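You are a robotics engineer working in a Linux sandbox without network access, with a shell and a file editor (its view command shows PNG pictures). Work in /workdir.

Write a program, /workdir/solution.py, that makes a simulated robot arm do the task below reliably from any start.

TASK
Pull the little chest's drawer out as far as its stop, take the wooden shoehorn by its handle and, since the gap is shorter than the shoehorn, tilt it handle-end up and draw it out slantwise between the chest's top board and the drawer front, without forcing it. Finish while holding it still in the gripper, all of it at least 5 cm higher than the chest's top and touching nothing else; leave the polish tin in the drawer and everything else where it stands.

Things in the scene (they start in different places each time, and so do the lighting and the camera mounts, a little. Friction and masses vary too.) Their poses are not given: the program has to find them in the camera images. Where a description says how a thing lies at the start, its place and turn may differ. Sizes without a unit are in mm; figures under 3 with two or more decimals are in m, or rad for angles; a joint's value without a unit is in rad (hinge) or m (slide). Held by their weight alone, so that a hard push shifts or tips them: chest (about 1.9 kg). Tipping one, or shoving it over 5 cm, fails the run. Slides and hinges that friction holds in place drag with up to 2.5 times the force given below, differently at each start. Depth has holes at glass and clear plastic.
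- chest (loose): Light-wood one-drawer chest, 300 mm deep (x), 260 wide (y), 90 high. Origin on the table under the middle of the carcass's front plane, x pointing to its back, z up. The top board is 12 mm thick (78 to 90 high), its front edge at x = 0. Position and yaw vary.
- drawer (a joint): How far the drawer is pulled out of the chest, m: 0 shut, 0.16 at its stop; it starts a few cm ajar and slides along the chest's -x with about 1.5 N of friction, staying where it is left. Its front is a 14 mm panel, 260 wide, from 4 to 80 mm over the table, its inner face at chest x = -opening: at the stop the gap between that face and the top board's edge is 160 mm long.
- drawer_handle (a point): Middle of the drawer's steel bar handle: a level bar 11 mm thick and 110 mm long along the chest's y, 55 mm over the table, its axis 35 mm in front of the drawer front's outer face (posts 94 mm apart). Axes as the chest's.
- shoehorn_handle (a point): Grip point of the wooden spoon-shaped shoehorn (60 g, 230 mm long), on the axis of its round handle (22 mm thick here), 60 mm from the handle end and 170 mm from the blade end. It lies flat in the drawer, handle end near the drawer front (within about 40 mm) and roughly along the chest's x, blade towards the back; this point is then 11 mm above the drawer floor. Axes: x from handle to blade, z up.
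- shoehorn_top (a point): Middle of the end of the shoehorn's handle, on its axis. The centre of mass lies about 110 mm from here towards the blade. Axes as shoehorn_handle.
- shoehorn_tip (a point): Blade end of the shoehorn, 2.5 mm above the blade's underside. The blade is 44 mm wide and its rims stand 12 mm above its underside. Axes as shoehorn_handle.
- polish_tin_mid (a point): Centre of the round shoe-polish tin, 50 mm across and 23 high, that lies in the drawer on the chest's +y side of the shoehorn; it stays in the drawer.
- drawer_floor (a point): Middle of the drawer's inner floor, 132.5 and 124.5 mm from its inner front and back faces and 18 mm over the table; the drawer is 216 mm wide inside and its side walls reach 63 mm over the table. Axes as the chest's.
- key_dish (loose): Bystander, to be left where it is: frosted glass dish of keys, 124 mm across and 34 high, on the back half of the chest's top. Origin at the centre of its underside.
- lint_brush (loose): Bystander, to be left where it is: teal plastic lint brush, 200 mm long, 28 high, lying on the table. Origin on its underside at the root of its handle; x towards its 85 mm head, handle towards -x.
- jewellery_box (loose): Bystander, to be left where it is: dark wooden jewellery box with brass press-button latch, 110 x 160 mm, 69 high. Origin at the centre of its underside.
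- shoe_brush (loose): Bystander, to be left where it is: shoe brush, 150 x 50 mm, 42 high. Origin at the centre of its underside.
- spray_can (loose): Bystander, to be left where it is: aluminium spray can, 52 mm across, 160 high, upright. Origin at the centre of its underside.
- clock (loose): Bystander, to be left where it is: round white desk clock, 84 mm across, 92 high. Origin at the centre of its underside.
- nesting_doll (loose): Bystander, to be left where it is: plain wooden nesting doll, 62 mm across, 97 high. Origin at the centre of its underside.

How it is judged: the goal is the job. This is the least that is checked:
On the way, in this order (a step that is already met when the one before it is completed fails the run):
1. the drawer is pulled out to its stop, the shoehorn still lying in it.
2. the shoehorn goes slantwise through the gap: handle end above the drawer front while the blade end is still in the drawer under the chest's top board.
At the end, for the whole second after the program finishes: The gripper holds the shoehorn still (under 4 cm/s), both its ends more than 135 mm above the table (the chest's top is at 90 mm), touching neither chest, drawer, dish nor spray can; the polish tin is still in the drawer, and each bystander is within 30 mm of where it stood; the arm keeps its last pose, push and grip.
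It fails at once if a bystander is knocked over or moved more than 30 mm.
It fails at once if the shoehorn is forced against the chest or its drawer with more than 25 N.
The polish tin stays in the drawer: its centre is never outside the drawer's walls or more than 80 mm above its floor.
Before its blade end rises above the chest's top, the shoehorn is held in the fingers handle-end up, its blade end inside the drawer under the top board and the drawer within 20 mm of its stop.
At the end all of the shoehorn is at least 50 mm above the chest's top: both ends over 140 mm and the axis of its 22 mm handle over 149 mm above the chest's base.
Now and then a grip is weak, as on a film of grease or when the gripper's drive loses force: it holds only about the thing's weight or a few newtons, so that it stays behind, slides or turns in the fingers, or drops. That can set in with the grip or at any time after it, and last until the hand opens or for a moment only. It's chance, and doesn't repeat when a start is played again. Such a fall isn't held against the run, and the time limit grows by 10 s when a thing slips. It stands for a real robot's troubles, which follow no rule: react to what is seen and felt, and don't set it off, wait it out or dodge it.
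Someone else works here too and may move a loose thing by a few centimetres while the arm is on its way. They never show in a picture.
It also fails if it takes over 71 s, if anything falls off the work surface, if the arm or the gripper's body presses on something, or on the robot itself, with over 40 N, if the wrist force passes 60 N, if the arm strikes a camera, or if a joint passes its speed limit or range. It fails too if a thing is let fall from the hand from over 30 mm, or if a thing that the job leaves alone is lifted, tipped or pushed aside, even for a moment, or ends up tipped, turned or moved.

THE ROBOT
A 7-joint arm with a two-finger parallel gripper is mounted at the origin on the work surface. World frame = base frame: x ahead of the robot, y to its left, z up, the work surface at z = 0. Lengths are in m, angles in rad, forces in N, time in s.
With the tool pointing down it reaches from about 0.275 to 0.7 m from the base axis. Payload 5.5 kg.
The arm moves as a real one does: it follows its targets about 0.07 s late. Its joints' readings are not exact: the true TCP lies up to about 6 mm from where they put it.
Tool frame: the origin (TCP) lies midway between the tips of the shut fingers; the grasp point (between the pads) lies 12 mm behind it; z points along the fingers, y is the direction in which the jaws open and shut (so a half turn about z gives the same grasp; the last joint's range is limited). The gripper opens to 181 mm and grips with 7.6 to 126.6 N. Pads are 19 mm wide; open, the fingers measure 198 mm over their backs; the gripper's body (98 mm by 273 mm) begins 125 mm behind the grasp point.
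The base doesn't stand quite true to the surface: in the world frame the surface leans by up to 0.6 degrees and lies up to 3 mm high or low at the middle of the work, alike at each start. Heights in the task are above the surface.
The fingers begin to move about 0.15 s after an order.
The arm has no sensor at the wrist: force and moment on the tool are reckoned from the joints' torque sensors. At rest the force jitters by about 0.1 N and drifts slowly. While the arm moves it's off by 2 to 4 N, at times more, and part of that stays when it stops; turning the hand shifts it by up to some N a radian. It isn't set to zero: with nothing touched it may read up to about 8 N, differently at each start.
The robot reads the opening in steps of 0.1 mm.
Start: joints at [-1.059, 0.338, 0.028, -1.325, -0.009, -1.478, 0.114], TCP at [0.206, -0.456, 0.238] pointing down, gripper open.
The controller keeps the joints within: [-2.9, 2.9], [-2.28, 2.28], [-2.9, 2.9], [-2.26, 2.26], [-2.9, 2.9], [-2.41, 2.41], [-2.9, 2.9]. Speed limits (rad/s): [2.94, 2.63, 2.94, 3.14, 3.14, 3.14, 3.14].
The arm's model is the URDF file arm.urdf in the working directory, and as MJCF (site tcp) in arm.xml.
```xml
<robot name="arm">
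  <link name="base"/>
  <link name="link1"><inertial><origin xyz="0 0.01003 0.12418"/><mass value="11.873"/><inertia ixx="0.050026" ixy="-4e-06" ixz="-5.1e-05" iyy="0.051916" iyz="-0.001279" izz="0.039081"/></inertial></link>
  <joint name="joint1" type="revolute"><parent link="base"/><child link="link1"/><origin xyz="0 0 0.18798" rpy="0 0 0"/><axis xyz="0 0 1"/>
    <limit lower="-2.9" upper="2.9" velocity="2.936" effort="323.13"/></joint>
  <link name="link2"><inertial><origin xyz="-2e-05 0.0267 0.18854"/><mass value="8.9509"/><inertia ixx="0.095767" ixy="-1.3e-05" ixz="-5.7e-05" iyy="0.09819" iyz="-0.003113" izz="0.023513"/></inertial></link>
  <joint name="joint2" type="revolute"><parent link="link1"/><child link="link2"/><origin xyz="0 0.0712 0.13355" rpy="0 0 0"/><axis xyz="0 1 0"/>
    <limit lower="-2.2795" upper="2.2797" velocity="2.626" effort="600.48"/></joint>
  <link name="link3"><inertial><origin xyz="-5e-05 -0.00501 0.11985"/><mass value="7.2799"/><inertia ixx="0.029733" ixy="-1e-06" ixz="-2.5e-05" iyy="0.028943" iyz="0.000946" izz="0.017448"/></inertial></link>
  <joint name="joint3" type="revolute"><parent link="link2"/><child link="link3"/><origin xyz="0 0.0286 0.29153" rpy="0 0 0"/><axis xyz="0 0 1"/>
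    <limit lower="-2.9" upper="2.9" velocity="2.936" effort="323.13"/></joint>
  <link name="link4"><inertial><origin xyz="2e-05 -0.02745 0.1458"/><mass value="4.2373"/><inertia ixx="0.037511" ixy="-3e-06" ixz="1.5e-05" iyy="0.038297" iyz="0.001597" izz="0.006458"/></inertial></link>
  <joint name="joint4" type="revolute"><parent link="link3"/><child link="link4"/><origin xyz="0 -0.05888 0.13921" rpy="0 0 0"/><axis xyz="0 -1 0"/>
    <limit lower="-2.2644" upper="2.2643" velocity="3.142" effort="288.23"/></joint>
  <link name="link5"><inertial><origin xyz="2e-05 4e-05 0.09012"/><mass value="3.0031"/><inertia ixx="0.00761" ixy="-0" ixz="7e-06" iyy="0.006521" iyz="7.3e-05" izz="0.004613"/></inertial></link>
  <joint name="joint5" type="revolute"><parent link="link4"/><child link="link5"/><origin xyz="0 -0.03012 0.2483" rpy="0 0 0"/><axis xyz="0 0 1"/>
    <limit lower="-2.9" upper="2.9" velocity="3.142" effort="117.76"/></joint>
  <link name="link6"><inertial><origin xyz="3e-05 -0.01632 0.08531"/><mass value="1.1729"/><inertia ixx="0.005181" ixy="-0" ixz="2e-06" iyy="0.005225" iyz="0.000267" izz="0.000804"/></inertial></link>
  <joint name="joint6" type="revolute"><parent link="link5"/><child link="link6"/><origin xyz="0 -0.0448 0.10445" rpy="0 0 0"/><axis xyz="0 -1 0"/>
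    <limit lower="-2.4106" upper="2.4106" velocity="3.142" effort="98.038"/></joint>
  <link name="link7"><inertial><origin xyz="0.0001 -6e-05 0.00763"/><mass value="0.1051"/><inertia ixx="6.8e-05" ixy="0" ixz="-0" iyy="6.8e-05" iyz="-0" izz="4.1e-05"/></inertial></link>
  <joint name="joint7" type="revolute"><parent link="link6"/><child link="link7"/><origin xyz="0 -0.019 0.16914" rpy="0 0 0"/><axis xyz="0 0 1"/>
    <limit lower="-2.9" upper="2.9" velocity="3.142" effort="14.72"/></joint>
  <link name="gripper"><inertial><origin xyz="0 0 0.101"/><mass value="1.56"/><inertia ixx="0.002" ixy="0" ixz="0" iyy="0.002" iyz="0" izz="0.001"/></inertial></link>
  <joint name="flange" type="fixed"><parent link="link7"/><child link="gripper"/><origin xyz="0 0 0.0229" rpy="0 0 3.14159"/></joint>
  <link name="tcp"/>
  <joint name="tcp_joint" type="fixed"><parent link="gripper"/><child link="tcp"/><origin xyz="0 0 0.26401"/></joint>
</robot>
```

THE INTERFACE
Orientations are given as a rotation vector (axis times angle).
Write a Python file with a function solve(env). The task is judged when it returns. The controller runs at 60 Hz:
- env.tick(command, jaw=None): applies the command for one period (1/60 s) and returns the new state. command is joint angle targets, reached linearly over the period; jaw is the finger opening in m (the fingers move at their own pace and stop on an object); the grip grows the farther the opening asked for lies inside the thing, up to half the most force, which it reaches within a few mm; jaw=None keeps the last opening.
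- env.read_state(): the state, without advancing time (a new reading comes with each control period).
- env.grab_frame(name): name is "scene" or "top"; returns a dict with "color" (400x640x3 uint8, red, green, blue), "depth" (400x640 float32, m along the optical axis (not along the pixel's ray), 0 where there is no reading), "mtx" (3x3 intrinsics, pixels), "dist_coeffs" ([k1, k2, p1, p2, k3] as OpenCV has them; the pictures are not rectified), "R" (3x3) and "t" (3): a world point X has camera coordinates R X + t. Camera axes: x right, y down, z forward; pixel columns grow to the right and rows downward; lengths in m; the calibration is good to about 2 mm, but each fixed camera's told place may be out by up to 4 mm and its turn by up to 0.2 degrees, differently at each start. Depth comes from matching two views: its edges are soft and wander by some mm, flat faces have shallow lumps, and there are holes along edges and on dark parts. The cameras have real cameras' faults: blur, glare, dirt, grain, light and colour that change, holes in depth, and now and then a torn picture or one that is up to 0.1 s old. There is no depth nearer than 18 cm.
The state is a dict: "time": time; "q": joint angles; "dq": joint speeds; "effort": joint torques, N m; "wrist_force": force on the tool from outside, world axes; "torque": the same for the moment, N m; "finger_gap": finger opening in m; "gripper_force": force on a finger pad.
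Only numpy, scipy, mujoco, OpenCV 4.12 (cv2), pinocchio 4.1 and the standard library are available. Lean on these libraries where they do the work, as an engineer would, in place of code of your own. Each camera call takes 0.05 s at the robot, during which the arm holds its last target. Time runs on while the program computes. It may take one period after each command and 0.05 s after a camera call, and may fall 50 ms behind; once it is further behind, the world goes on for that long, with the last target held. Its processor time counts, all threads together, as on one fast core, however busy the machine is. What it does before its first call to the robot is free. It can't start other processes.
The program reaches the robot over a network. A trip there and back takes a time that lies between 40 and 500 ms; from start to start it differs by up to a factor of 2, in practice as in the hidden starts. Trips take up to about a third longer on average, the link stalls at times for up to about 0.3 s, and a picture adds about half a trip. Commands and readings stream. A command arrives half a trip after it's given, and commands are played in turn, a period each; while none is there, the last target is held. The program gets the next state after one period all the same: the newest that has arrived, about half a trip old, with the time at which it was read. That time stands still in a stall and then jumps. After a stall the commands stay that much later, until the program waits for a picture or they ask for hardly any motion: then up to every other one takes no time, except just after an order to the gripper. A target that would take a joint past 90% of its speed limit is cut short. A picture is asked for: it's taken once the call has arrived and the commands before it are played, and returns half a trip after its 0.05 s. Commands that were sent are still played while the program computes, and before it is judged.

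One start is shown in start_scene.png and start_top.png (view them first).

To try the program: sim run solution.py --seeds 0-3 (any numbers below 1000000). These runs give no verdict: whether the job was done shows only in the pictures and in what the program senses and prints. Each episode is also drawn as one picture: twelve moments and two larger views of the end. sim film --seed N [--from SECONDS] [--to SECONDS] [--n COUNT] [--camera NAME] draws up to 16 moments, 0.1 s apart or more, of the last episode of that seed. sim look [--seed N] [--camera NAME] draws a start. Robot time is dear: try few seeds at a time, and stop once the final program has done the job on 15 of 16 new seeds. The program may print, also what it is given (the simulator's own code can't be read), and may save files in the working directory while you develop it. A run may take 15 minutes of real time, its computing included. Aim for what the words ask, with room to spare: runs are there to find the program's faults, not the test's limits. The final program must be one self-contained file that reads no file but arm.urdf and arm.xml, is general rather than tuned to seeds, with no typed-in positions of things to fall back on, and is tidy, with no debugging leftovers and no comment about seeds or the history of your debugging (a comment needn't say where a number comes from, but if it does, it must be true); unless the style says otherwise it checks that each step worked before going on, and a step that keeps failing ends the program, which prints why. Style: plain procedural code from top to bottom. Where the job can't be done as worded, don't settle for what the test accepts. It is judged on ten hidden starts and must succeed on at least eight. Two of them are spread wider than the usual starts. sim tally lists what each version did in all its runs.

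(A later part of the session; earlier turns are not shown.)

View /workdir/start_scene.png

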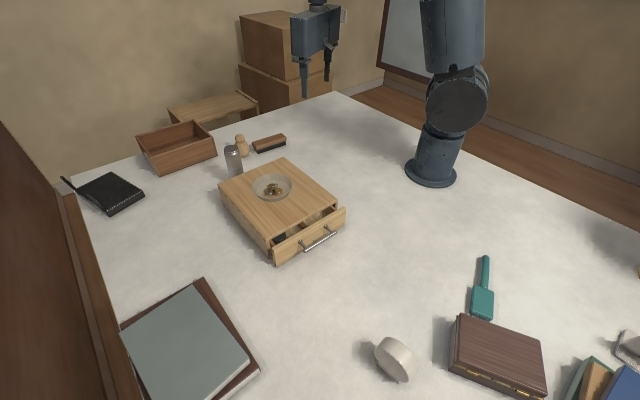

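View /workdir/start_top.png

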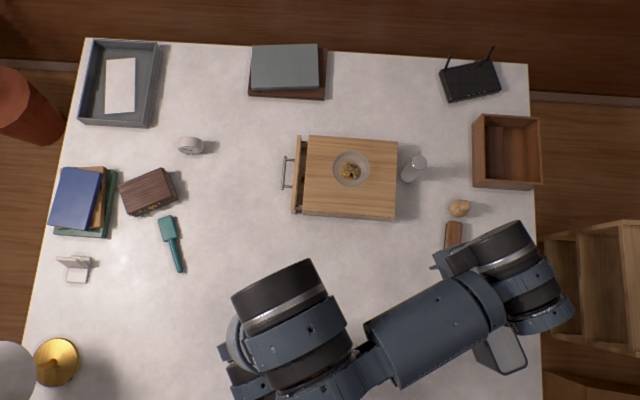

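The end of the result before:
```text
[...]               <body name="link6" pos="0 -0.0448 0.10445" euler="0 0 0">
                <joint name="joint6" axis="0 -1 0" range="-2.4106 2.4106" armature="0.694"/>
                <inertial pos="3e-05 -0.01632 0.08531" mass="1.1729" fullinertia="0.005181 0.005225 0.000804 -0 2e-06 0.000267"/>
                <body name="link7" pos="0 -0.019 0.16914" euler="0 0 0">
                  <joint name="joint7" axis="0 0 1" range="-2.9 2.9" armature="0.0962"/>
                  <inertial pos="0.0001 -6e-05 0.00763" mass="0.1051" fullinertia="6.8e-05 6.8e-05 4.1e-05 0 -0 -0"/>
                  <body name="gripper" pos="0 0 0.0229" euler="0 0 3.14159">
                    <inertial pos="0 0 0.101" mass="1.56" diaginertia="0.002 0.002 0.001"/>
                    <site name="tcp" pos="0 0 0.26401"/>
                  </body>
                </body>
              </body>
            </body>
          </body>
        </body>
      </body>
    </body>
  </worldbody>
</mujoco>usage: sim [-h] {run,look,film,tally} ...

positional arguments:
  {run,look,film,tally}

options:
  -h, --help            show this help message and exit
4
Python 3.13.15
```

```bash
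cd /workdir; sim run --help; sim look --help; sim film --help; for s in 1 2 3 4 5 6; do sim look --seed $s; done; ls pics
```

```text
usage: sim run [-h] [--seeds SEEDS] [--film] program

positional arguments:
  program

options:
  -h, --help     show this help message and exit
  --seeds SEEDS
  --film
usage: sim look [-h] [--seed SEED] [--camera CAMERA]

options:
  -h, --help       show this help message and exit
  --seed SEED
  --camera CAMERA
usage: sim film [-h] [--seed SEED] [--from START] [--to STOP] [--n N]
                [--camera CAMERA]

options:
  -h, --help       show this help message and exit
  --seed SEED
  --from START
  --to STOP
  --n N
  --camera CAMERA
picture: /workdir/pics/look_1.png
picture: /workdir/pics/look_2.png
picture: /workdir/pics/look_3.png
picture: /workdir/pics/look_4.png
picture: /workdir/pics/look_5.png
picture: /workdir/pics/look_6.png
look_1.png
look_2.png
look_3.png
look_4.png
look_5.png
look_6.png
```

```bash
cd /workdir; for s in 7 8 9 10 11 12; do sim look --seed $s; done; python3 -c "
import cv2,numpy as np
ims=[cv2.imread(f'pics/look_{i}.png') for i in range(1,13)]
print(ims[0].shape)
"
```

View /workdir/pics/look_1.png

```text
picture: /workdir/pics/look_7.png
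picture: /workdir/pics/look_8.png
picture: /workdir/pics/look_9.png
picture: /workdir/pics/look_10.png
picture: /workdir/pics/look_11.png
picture: /workdir/pics/look_12.png
(400, 640, 3)
```

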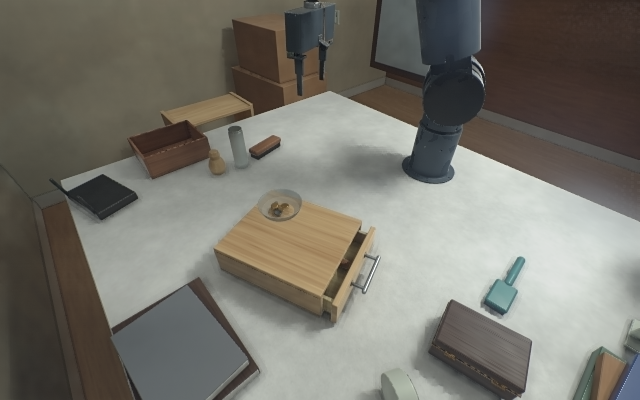

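```bash
cd /workdir; for s in $(seq 1 12); do sim look --seed $s --camera top; done | tail -1; ls pics; python3 -c "
import cv2,numpy as np,glob
fs=sorted(glob.glob('pics/*top*')) or [f'pics/look_{i}.png' for i in range(1,13)]
ims=[cv2.imread(f) for f in fs]
cv2.imwrite('m.png',np.vstack([np.hstack(ims[i:i+3]) for i in range(0,12,3)]))
"
```

View /workdir/m.png

```text
picture: /workdir/pics/look_24.png
look_1.png
look_10.png
look_11.png
look_12.png
look_13.png
look_14.png
look_15.png
look_16.png
look_17.png
look_18.png
look_19.png
look_2.png
look_20.png
look_21.png
look_22.png
look_23.png
look_24.png
look_3.png
look_4.png
look_5.png
look_6.png
look_7.png
look_8.png
look_9.png
```

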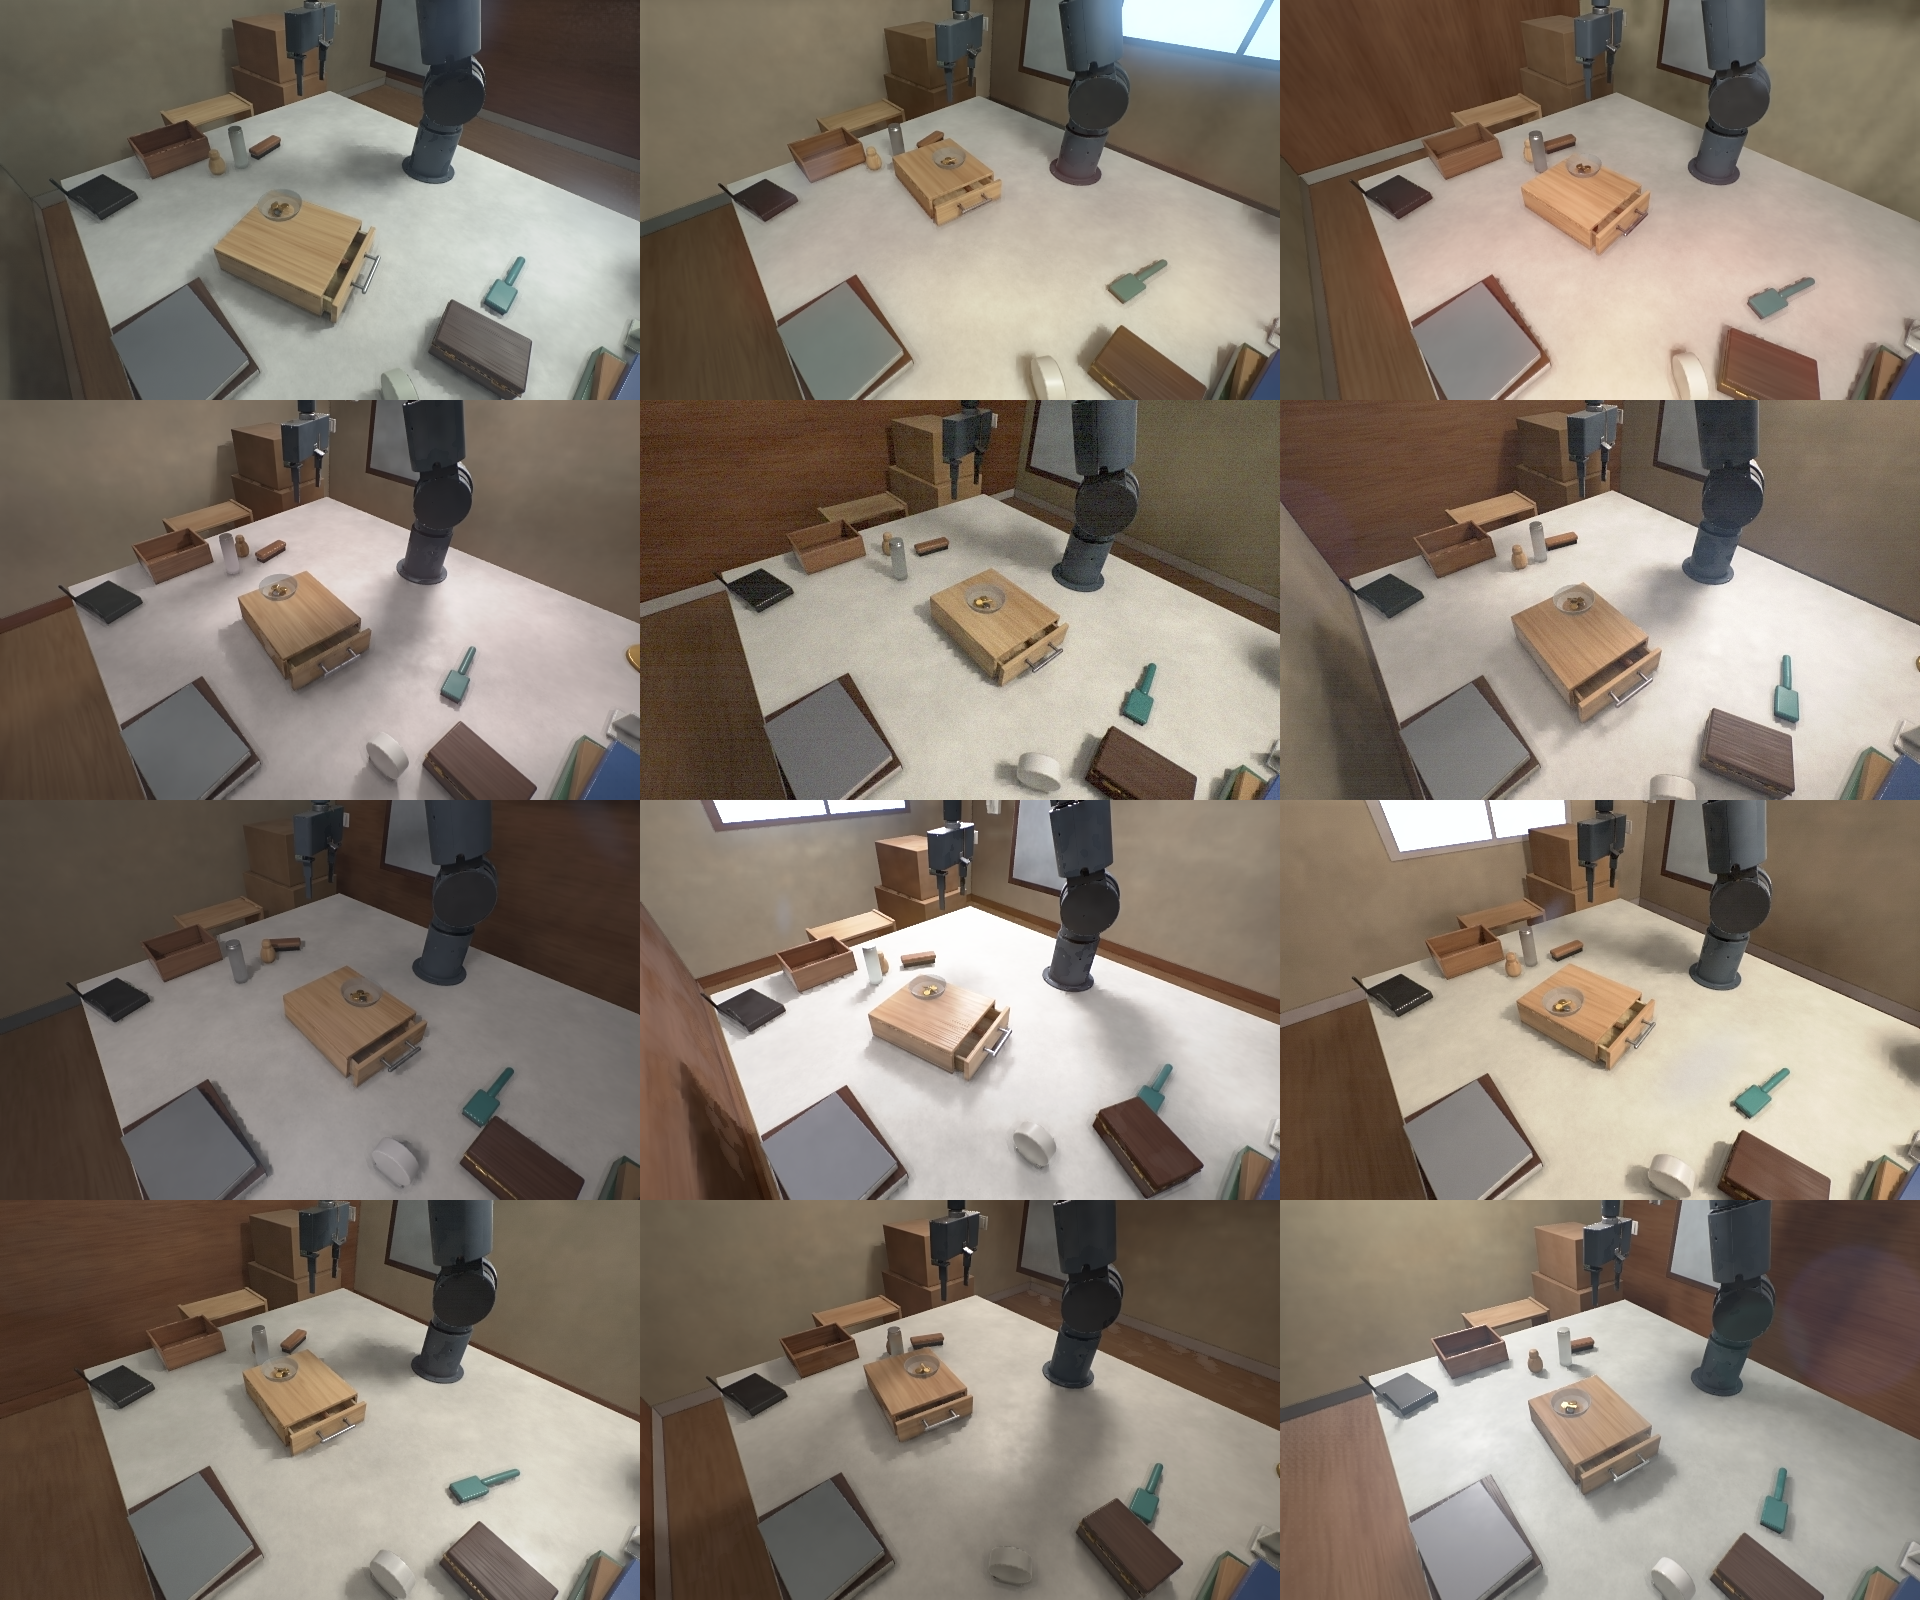

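```bash
cd /workdir; mkdir -p data; cat > rec.py <<'E'
import pickle,time,numpy as np,os
def solve(env):
    s=env.read_state(); print(s)
    fr=[]
    for n in ['top','scene','top','scene','top','scene']:
        f=env.grab_frame(n); f['name']=n; fr.append(f); print(n,env.read_state()['time'])
    print({k:v for k,v in fr[0].items() if k not in('color','depth')})
    print({k:v for k,v in fr[1].items() if k not in('color','depth')})
    i=len(os.listdir('data'))
    pickle.dump(fr,open(f'data/start_{int(time.time()*1000)}.pkl','wb'))
E
sim run rec.py --seeds 1,2,5,7 ; ls data; python3 -c "
import cv2,numpy as np,glob
fs=[f'pics/look_{i}.png' for i in range(13,25)]
ims=[cv2.imread(f) for f in fs]
cv2.imwrite('m.png',np.vstack([np.hstack(ims[i:i+3]) for i in range(0,12,3)]))
"
```

View /workdir/m.png

```text
seed 1: ran (2.49 s)
  peaks (forces smoothed over 0.04 s; joint_speed as a share of its limit): {'wrist_N': 0.02, 'joint_speed': 0.0}
  printed:
    {'time': 0.0, 'q': array([-1.05919877,  0.33868098,  0.0280812 , -1.32555931, -0.00920038,
           -1.47849254,  0.11408888]), 'dq': array([-1.98866317e-03, -6.80204356e-05,  2.32212671e-03,  1.98863661e-03,
            1.44372120e-03,  1.74299745e-03,  8.19358413e-04]), 'effort': array([ 1.07780532e+00, -7.16321488e+01, -2.71136848e+00,  2.56142663e+01,
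           -1.30822021e+00, -4.17992603e-01,  7.00584455e-03]), 'wrist_force': array([-0.13305176, -3.34376129, -0.97353418]), 'torque': array([ 0.00305381,  0.00137515, -0.04338929]), 'gripper_force': 0.0, 'finger_gap': 0.180875}
    top 0.1583
    scene 0.35
    top 0.55
    scene 0.7417
    top 0.9417
    scene 1.1417
    {'mtx': array([[393.66,   0.  , 311.07],
           [  0.  , 392.64, 201.75],
           [  0.  ,   0.  ,   1.  ]]), 'dist_coeffs': array([-0.05142,  0.05377, -0.00019,  0.00067, -0.01749]), 'R': array([[-3.86616882e-02, -9.99223516e-01, -7.59204947e-03],
           [-9.77684336e-01,  3.93961545e-02, -2.06352327e-01],
           [ 2.06491195e-01, -5.55301459e-04, -9.78448301e-01]]), 't': array([-0.0654709 ,  0.51791517,  1.25884338]), 'name': 'top'}
    {'mtx': array([[290.55555556,   0.        , 319.77777778],
           [  0.        , 290.55555556, 199.77777778],
           [  0.        ,   0.        ,   1.        ]]), 'dist_coeffs': array([0., 0., 0., 0., 0.]), 'R': array([[-0.75202339,  0.65901574,  0.01261287],
           [ 0.42518151,  0.49963223, -0.75471075],
           [-0.50366806, -0.56219738, -0.65593643]]), 't': array([ 0.42471232, -0.12253601,  1.14430632]), 'name': 'scene'}
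seed 2: ran (2.39 s)
  peaks (forces smoothed over 0.04 s; joint_speed as a share of its limit): {'wrist_N': 0.02, 'joint_speed': 0.0}
  printed:
    {'time': 0.0, 'q': array([-1.05916303,  0.33868189,  0.02809827, -1.32553536, -0.00922927,
           -1.47847124,  0.11410658]), 'dq': array([ 0.00132899,  0.00082811,  0.00124312, -0.00159178,  0.00116646,
            0.00059699,  0.00012508]), 'effort': array([ 3.90106308e-01, -7.23859600e+01, -3.31215402e+00,  2.69537922e+01,
           -2.08889619e+00,  1.20093456e-02,  7.57103097e-03]), 'wrist_force': array([-0.16813832, -0.28313083, -3.4524858 ]), 'torque': array([ 0.09410971, -0.25231633,  0.01287505]), 'gripper_force': 0.0, 'finger_gap': 0.180875}
    top 0.1417
    scene 0.325
    top 0.5083
    scene 0.6833
    top 0.875
    scene 1.05
    {'mtx': array([[393.66,   0.  , 311.07],
           [  0.  , 392.64, 201.75],
           [  0.  ,   0.  ,   1.  ]]), 'dist_coeffs': array([-0.05142,  0.05377, -0.00019,  0.00067, -0.01749]), 'R': array([[-0.09550562, -0.99542385,  0.00316947],
           [-0.97467664,  0.09286733, -0.20342345],
           [ 0.20219821, -0.02251729, -0.97908572]]), 't': array([-0.04743826,  0.52643935,  1.26181029]), 'name': 'top'}
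    {'mtx': array([[290.55555556,   0.        , 319.77777778],
           [  0.        , 290.55555556, 199.77777778],
           [  0.        ,   0.        ,   1.        ]]), 'dist_coeffs': array([0., 0., 0., 0., 0.]), 'R': array([[-0.76691971,  0.64162394, -0.01236443],
           [ 0.42365241,  0.49172301, -0.76074116],
           [-0.48202987, -0.58866561, -0.6489376 ]]), 't': array([ 0.45663069, -0.11948609,  1.17054126]), 'name': 'scene'}
seed 5: ran (2.83 s)
  peaks (forces smoothed over 0.04 s; joint_speed as a share of its limit): {'wrist_N': 0.02, 'joint_speed': 0.0}
  printed:
    {'time': 0.0, 'q': array([-1.05918678,  0.33865395,  0.02808387, -1.32557887, -0.0091898 ,
           -1.47854171,  0.11404929]), 'dq': array([-1.17273078e-03, -1.96286948e-03,  5.80126332e-04,  1.06118799e-05,
            1.06832564e-03, -2.79456927e-03, -1.47583489e-03]), 'effort': array([  1.12105512, -70.78300507,  -2.43762845,  24.89351726,
            -0.93426479,  -0.95695269,  -0.14646807]), 'wrist_force': array([-0.19000292, -2.38238439, -0.72012383]), 'torque': array([-0.85682141,  0.13958051, -0.22017019]), 'gripper_force': 0.0, 'finger_gap': 0.180875}
    top 0.1833
    scene 0.4417
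    top 0.7
    scene 0.95
    top 1.2083
    scene 1.4667
    {'mtx': array([[393.66,   0.  , 311.07],
           [  0.  , 392.64, 201.75],
           [  0.  ,   0.  ,   1.  ]]), 'dist_coeffs': array([-0.05142,  0.05377, -0.00019,  0.00067, -0.01749]), 'R': array([[-0.09707888, -0.99527207, -0.00303322],
           [-0.9757872 ,  0.0957776 , -0.1966367 ],
           [ 0.19599753, -0.0161295 , -0.98047173]]), 't': array([-0.04413607,  0.51651866,  1.25104288]), 'name': 'top'}
    {'mtx': array([[290.55555556,   0.        , 319.77777778],
           [  0.        , 290.55555556, 199.77777778],
           [  0.        ,   0.        ,   1.        ]]), 'dist_coeffs': array([0., 0., 0., 0., 0.]), 'R': array([[-0.78863853,  0.61433591,  0.02531133],
           [ 0.38770936,  0.52881933, -0.75500435],
           [-0.4772114 , -0.58561209, -0.65523108]]), 't': array([ 0.46599413, -0.08840187,  1.1513312 ]), 'name': 'scene'}
seed 7: ran (2.54 s)
  peaks (forces smoothed over 0.04 s; joint_speed as a share of its limit): {'wrist_N': 0.02, 'joint_speed': 0.0}
  printed:
    {'time': 0.0, 'q': array([-1.05921797,  0.338683  ,  0.02807726, -1.32558906, -0.00919463,
           -1.47853311,  0.11409383]), 'dq': array([ 3.05712366e-05,  2.25203200e-04,  1.74028551e-03, -1.24157287e-03,
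            9.05968245e-04,  9.16837544e-04, -1.01470872e-03]), 'effort': array([ 6.19581485e-01, -7.08552148e+01, -3.20222813e+00,  2.50339354e+01,
           -1.53667303e+00, -7.31197869e-01, -6.12693444e-02]), 'wrist_force': array([ 0.8459015 , -2.37261512,  0.06162783]), 'torque': array([-0.27978016, -0.09502009, -0.1067581 ]), 'gripper_force': 0.0, 'finger_gap': 0.180875}
    top 0.15
    scene 0.3583
    top 0.5667
    scene 0.775
    top 0.9833
    scene 1.1917
    {'mtx': array([[393.66,   0.  , 311.07],
           [  0.  , 392.64, 201.75],
           [  0.  ,   0.  ,   1.  ]]), 'dist_coeffs': array([-0.05142,  0.05377, -0.00019,  0.00067, -0.01749]), 'R': array([[ 0.09911081, -0.99506472,  0.00482248],
           [-0.97240049, -0.09787984, -0.2117943 ],
           [ 0.21122106,  0.01630173, -0.97730237]]), 't': array([-0.12293332,  0.50715114,  1.24047989]), 'name': 'top'}
    {'mtx': array([[290.55555556,   0.        , 319.77777778],
           [  0.        , 290.55555556, 199.77777778],
           [  0.        ,   0.        ,   1.        ]]), 'dist_coeffs': array([0., 0., 0., 0., 0.]), 'R': array([[-0.7681138 ,  0.64019473, -0.01232434],
           [ 0.42187669,  0.49150639, -0.76186713],
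           [-0.48168584, -0.59040001, -0.64761607]]), 't': array([ 0.452345  , -0.11203512,  1.12861267]), 'name': 'scene'}
4 run
start_1799217644567.pkl
start_1799217644851.pkl
start_1799217644884.pkl
start_1799217645273.pkl
```

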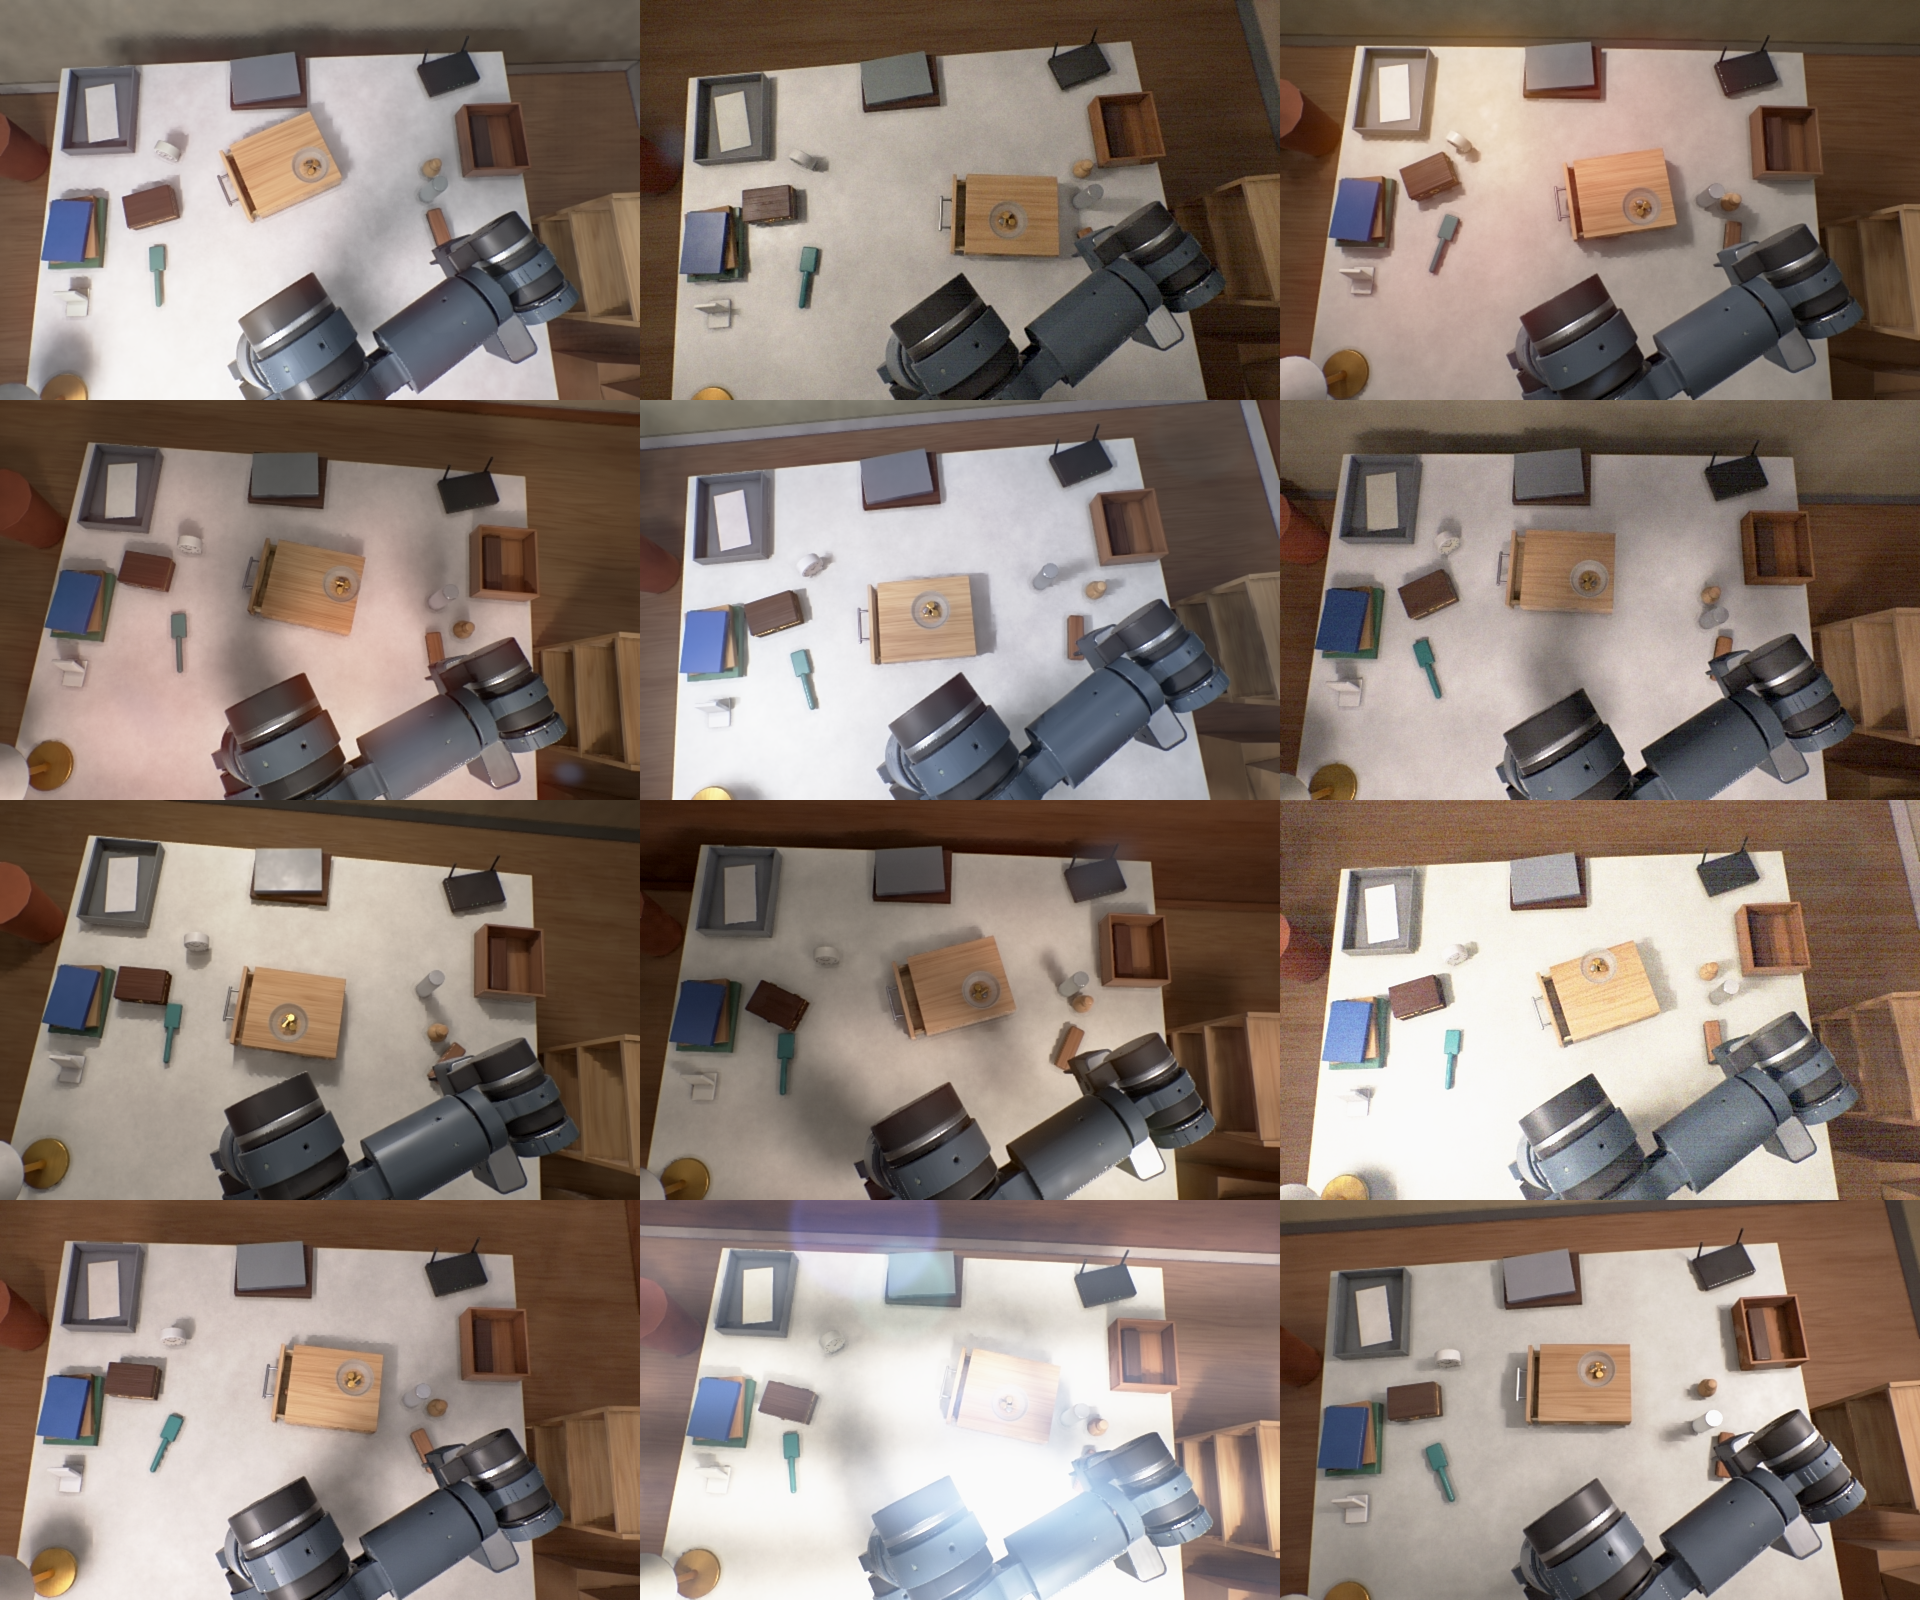

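```bash
cd /workdir; cat > viz.py <<'E'
import pickle,glob,cv2,numpy as np
def cloud(f):
    h,w=f['depth'].shape
    u,v=np.meshgrid(np.arange(w),np.arange(h))
    n=cv2.undistortPoints(np.stack([u,v],-1).reshape(-1,1,2).astype(np.float64),f['mtx'],f['dist_coeffs']).reshape(h,w,2)
    d=f['depth']; P=np.dstack([n*d[...,None],d])
    return (P-f['t'])@f['R'], d>0
def hcol(z,ok,lo=-.01,hi=.13):
    c=cv2.applyColorMap(np.clip((z-lo)/(hi-lo)*255,0,255).astype(np.uint8),cv2.COLORMAP_TURBO); c[~ok]=0; return c
if __name__=='__main__':
  rows=[]
  for fn in sorted(glob.glob('data/start*'))[:4]:
    fr=pickle.load(open(fn,'rb')); row=[]
    for f in fr[:3]:
        P,ok=cloud(f); c=hcol(P[...,2],ok)
        print(-f['R'].T@f['t'])
        if f['name']=='top': c=c[90:290,190:450]
        else: c=c[130:330,170:430]
        row.append(cv2.resize(c,None,fx=2.4,fy=2.4,interpolation=cv2.INTER_NEAREST))
    rows.append(np.hstack(row))
  cv2.imwrite('m.png',np.vstack(rows))
E
python3 viz.py
```

View /workdir/m.png

```text
[ 0.25344174 -0.06769765  1.34266091]
[0.9650555  0.45482626 0.67435622]
[ 0.25344174 -0.06769765  1.34266091]
[ 0.24332257 -0.0929087   1.32032849]
[0.93835418 0.43181003 0.65112668]
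[ 0.24332257 -0.0929087   1.32032849]
[ 0.24388626 -0.0851249   1.33808911]
[0.94784419 0.42465685 0.65275611]
[ 0.24388626 -0.0851249   1.33808911]
[ 0.25452629 -0.07321962  1.32804483]
[0.95120353 0.43470516 0.67584926]
[ 0.25452629 -0.07321962  1.32804483]
```

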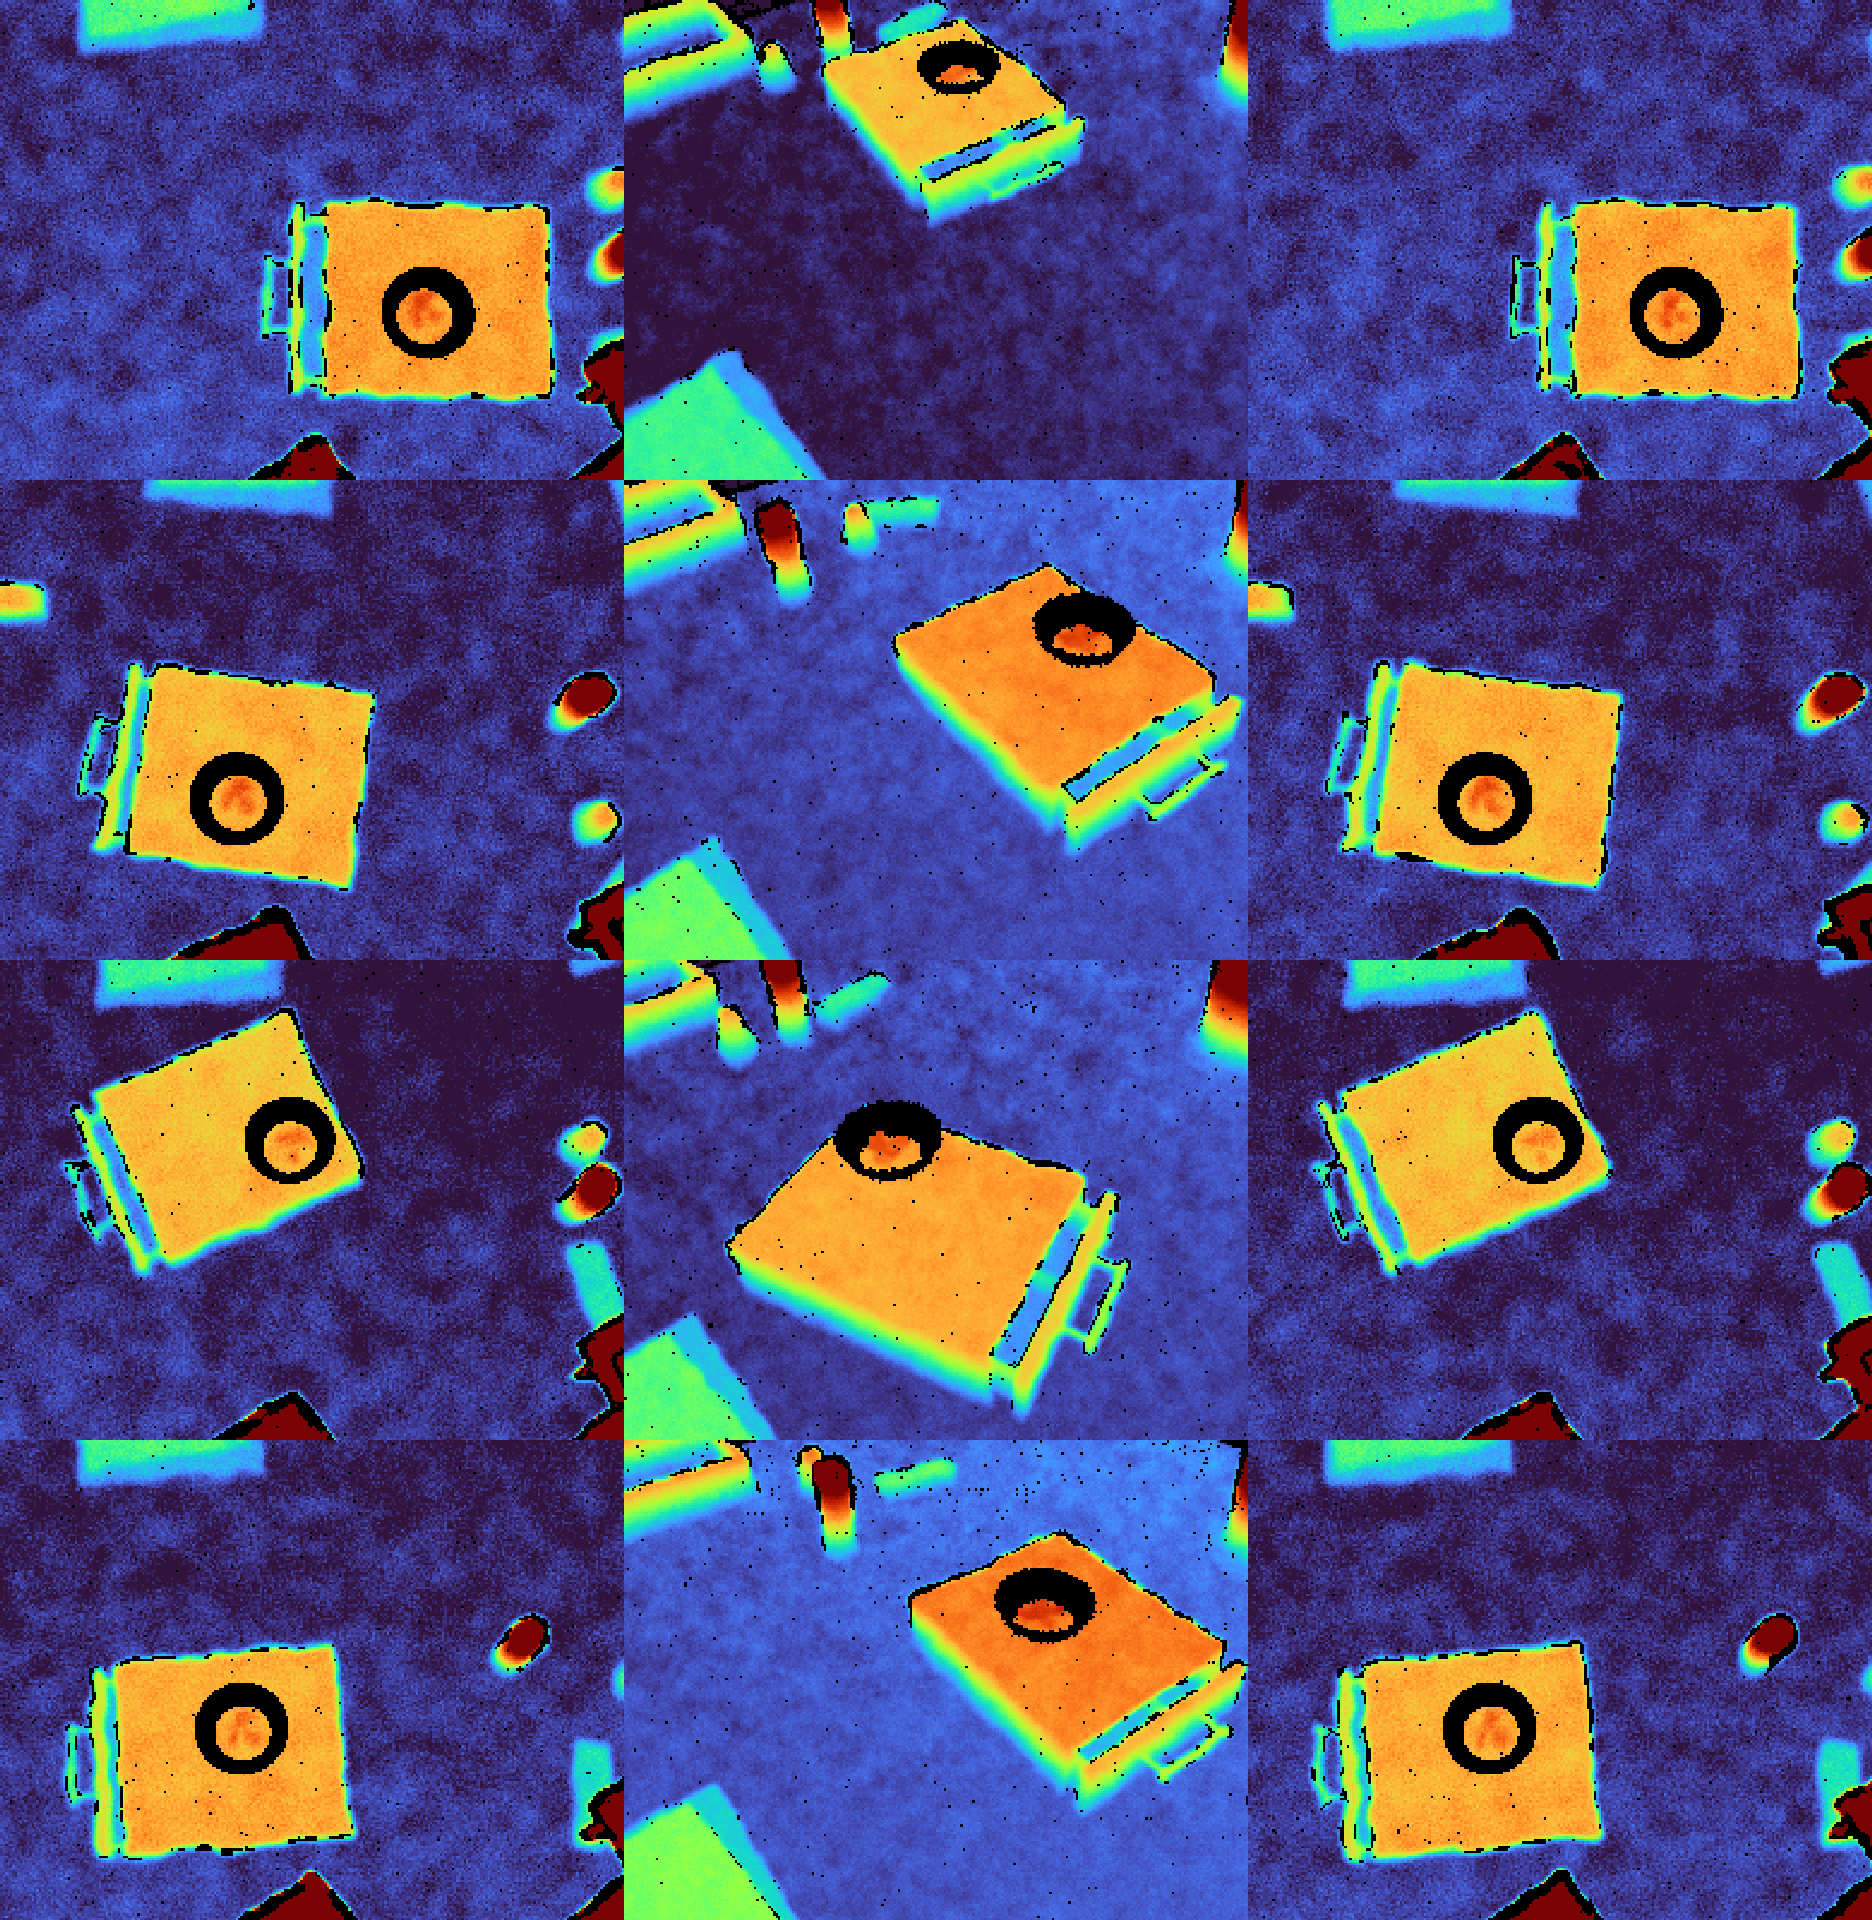

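```bash
cd /workdir; cat > per.py <<'E'
import cv2,numpy as np
from scipy import ndimage
from scipy.optimize import least_squares
RAYS={}
def rot_z(a):
    c,s=np.cos(a),np.sin(a); return np.array([[c,-s,0],[s,c,0],[0,0,1.]])
def cloud(f,name):
    d=f['depth']
    if name not in RAYS:
        v,u=np.indices(d.shape)
        n=cv2.undistortPoints(np.stack([u,v],-1).reshape(-1,1,2).astype(np.float32),f['mtx'],f['dist_coeffs']).reshape(-1,2)
        RAYS[name]=np.c_[n,np.ones(len(n))]@f['R']
    eye=-f['R'].T@f['t']
    ok=d.ravel()>0
    P=eye+RAYS[name][ok]*d.ravel()[ok,None]
    P=P[(P[:,0]>0.1)&(P[:,0]<0.9)&(abs(P[:,1])<0.65)&(P[:,2]>-.04)&(P[:,2]<0.45)]
    T=P[::11]; T=T[(T[:,2]<0.03)&(T[:,0]<.75)&(abs(T[:,1])<.5)]
    A=np.c_[T[:,:2],np.ones(len(T))]
    c=np.array([0,0,np.median(T[:,2])])
    for tol in (.012,.007,.005):
        k=abs(T[:,2]-A@c)<tol; c=np.linalg.lstsq(A[k],T[k,2],rcond=None)[0]
    drop=eye[2]-P[:,2]
    hit=eye[:2]+(P[:,:2]-eye[:2])*(eye[2]/drop)[:,None]
    P=eye+(P-eye)*(eye[2]/(eye[2]-hit@c[:2]-c[2]))[:,None]
    return P,c
CARC=np.array([[0,.3,-.13,.13,.078,.09],[0,.3,-.13,-.118,0,.09],[0,.3,.118,.13,0,.09],[.288,.3,-.13,.13,0,.09]])
DRAW=np.array([[-.014,0,-.13,.13,.004,.08],[0,.26,-.116,-.108,.012,.063],[0,.26,.108,.116,.012,.063],[0,.26,-.116,.116,.012,.018],
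 [-.0535,-.0445,-.055,.055,.0505,.0595],[-.049,-.014,-.051,-.043,.051,.059],[-.049,-.014,.043,.051,.051,.059]])
def chest_dist(L,opening):
    B=np.vstack([CARC,DRAW-[opening,opening,0,0,0,0]])
    q=np.maximum(B[:,0::2]-L[:,None],L[:,None]-B[:,1::2])
    return (np.sqrt((np.maximum(q,0)**2).sum(2))+np.minimum(q.max(2),0)).min(1)
def local(P,c): return (P-[c[0],c[1],0])@rot_z(c[2])
def fit(P,c0):
    c=np.array(c0,float)
    for reach,scale,n in ((.05,.01,800),(.012,.003,2500)):
        L=local(P,c)
        k=(L[:,2]>.012)&(L[:,2]<.1)&(L[:,0]>-c[3]-.06-reach)&(L[:,0]<.3+reach)&(abs(L[:,1])<.13+reach)
        k&=~((L[:,0]>reach+.005)&(L[:,0]<.295-reach)&(abs(L[:,1])<.125-reach))
        Q=P[k]; Q=Q[::len(Q)//n+1]
        r=least_squares(lambda c:chest_dist(local(Q,c),c[3]),c,loss='cauchy',f_scale=scale,x_scale=[1,1,5,1],max_nfev=15,xtol=1e-4,ftol=1e-4)
        c=r.x
    return c,np.mean(abs(r.fun)<.005),len(Q)
def coarse(P):
    cell=.005
    T=P[abs(P[:,2]-.09)<.008]
    ij=((T[:,:2]-[.1,-.65])/cell).astype(int)
    g=np.zeros((161,261),np.uint8); g[ij[:,0],ij[:,1]]=1
    g=ndimage.binary_fill_holes(cv2.morphologyEx(g,cv2.MORPH_CLOSE,np.ones((2,2),np.uint8)))
    g=cv2.morphologyEx(g.astype(np.uint8),cv2.MORPH_OPEN,np.ones((7,7),np.uint8))
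    lab,n=ndimage.label(g); best=np.argmax(np.bincount(lab.ravel())[1:])+1
    xy=(np.argwhere(lab==best)+.5)*cell+[.1,-.65]
    (cx,cy),(w,h),a=cv2.minAreaRect(xy.astype(np.float32))
    out=[]
    S=P[(P[:,2]>.03)&(P[:,2]<.1)&(np.hypot(P[:,0]-cx,P[:,1]-cy)<.36)][::5]
    for k in range(4):
        yaw=np.radians(a)+k*np.pi/2
        c=[cx-.15*np.cos(yaw),cy-.15*np.sin(yaw),yaw]
        L=local(S,c); L=L[(L[:,0]<-.01)&(abs(L[:,1])<.14)]
        for o in np.arange(0,.165,.01): out.append(((abs(chest_dist(L,o))<.006).sum(),*c,o))
    return np.array(max(out)[1:]),(w,h)
if __name__=='__main__':
    import pickle,glob,time
    np.set_printoptions(precision=4,suppress=True)
    for fn in sorted(glob.glob('data/start*')):
        RAYS.clear(); print(fn)
        for f in pickle.load(open(fn,'rb')):
            t=time.time(); P,pl=cloud(f,f['name']); t1=time.time()
            if f['name']=='top': c0,wh=coarse(P)
            t2=time.time()
            c,q,n=fit(P,c0); L=local(P,c); top=np.median(L[(L[:,0]>.01)&(L[:,0]<.08)&(abs(L[:,1])<.1)&(L[:,2]>.07),2])
            print(f['name'].ljust(6),c0,c,round(q,2),n,'top %.4f'%top,pl,'%.3f %.3f %.3f'%(t1-t,t2-t1,time.time()-t2))
E
OMP_NUM_THREADS=1 python3 per.py
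```

```text
data/start_1799217644567.pkl
top    [ 0.4791 -0.135   4.588   0.03  ] [ 0.473  -0.1422  4.594   0.0366] 0.76 1590 top 0.0910 [-0.0076  0.0009  0.0024] 0.091 0.024 0.113
scene  [ 0.4791 -0.135   4.588   0.03  ] [ 0.4797 -0.1354  4.5981  0.0342] 0.86 1285 top 0.0887 [-0.0099  0.0035 -0.0001] 0.082 0.000 0.089
top    [ 0.4788 -0.1349  4.5918  0.03  ] [ 0.474  -0.1424  4.59    0.0358] 0.75 1566 top 0.0908 [-0.0085  0.0013  0.0026] 0.032 0.012 0.180
scene  [ 0.4788 -0.1349  4.5918  0.03  ] [ 0.4797 -0.1362  4.5968  0.0353] 0.85 1310 top 0.0886 [-0.0103  0.0033  0.0001] 0.028 0.000 0.065
top    [ 0.4769 -0.1346  4.5966  0.03  ] [ 0.4744 -0.1414  4.5898  0.0396] 0.77 1529 top 0.0898 [-0.0072  0.0002  0.0021] 0.030 0.011 0.096
scene  [ 0.4769 -0.1346  4.5966  0.03  ] [ 0.4803 -0.1347  4.5994  0.0339] 0.85 1312 top 0.0887 [-0.0105  0.004   0.0001] 0.027 0.000 0.090
data/start_1799217644851.pkl
top    [0.4827 0.1347 4.6868 0.02  ] [0.4816 0.1215 4.6742 0.031 ] 0.79 1452 top 0.0893 [-0.006  -0.0001 -0.0017] 0.060 0.011 0.111
scene  [0.4827 0.1347 4.6868 0.02  ] [0.487  0.1289 4.6736 0.0278] 0.87 2243 top 0.0899 [-0.011   0.0009  0.0078] 0.066 0.000 0.169
top    [0.482  0.1349 4.6791 0.02  ] [0.4817 0.1224 4.6707 0.0321] 0.74 1519 top 0.0888 [-0.0061  0.001  -0.0013] 0.026 0.012 0.172
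scene  [0.482  0.1349 4.6791 0.02  ] [0.4866 0.1287 4.6775 0.0284] 0.88 2231 top 0.0900 [-0.0112  0.0011  0.0078] 0.029 0.000 0.125
top    [0.481  0.1346 4.6891 0.02  ] [0.4813 0.1231 4.6735 0.0296] 0.79 1481 top 0.0897 [-0.0059  0.001  -0.0017] 0.031 0.012 0.109
scene  [0.481  0.1346 4.6891 0.02  ] [0.4754 0.1301 4.6703 0.0273] 0.91 2360 top 0.0900 [-0.011   0.0007  0.0079] 0.030 0.000 0.163
data/start_1799217644884.pkl
top    [0.5983 0.1394 5.0929 0.03  ] [0.5972 0.13   5.0989 0.033 ] 0.75 1521 top 0.0902 [-0.0103  0.0036 -0.0005] 0.061 0.011 0.163
scene  [0.5983 0.1394 5.0929 0.03  ] [0.6031 0.1278 5.1031 0.0387] 0.87 1899 top 0.0889 [-0.0088  0.0011  0.0045] 0.062 0.000 0.088
top    [0.5985 0.141  5.0877 0.02  ] [0.5992 0.1294 5.0887 0.0355] 0.75 1550 top 0.0903 [-0.0111  0.0038 -0.    ] 0.027 0.011 0.088
scene  [0.5985 0.141  5.0877 0.02  ] [0.6026 0.1277 5.1043 0.0274] 0.92 1910 top 0.0894 [-0.0091  0.0013  0.0046] 0.029 0.000 0.111
top    [0.5971 0.1409 5.0929 0.02  ] [0.5956 0.1321 5.1001 0.0312] 0.75 1479 top 0.0914 [-0.0109  0.003  -0.0004] 0.020 0.009 0.110
scene  [0.5971 0.1409 5.0929 0.02  ] [0.6029 0.1272 5.1049 0.0284] 0.93 1911 top 0.0893 [-0.0084  0.0014  0.0043] 0.019 0.000 0.060
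data/start_1799217645273.pkl
top    [0.4625 0.1475 4.7124 0.02  ] [0.4621 0.1355 4.7002 0.0271] 0.75 1490 top 0.0903 [-0.0113  0.0014  0.002 ] 0.058 0.009 0.100
scene  [0.4625 0.1475 4.7124 0.02  ] [0.4602 0.1376 4.708  0.0227] 0.92 2280 top 0.0891 [-0.011  -0.0014  0.0115] 0.056 0.000 0.098
top    [0.4625 0.145  4.7124 0.02  ] [0.459  0.1353 4.7102 0.0276] 0.76 1508 top 0.0894 [-0.011   0.0016  0.002 ] 0.028 0.011 0.102
scene  [0.4625 0.145  4.7124 0.02  ] [0.4607 0.1383 4.7078 0.0227] 0.92 2240 top 0.0895 [-0.0105 -0.001   0.0112] 0.026 0.000 0.107
top    [0.4625 0.1475 4.7124 0.02  ] [0.461  0.1353 4.703  0.0274] 0.73 1456 top 0.0898 [-0.0106  0.0017  0.0019] 0.026 0.011 0.130
scene  [0.4625 0.1475 4.7124 0.02  ] [0.4607 0.138  4.7051 0.0224] 0.92 2236 top 0.0897 [-0.0109 -0.0009  0.0113] 0.025 0.000 0.095
```

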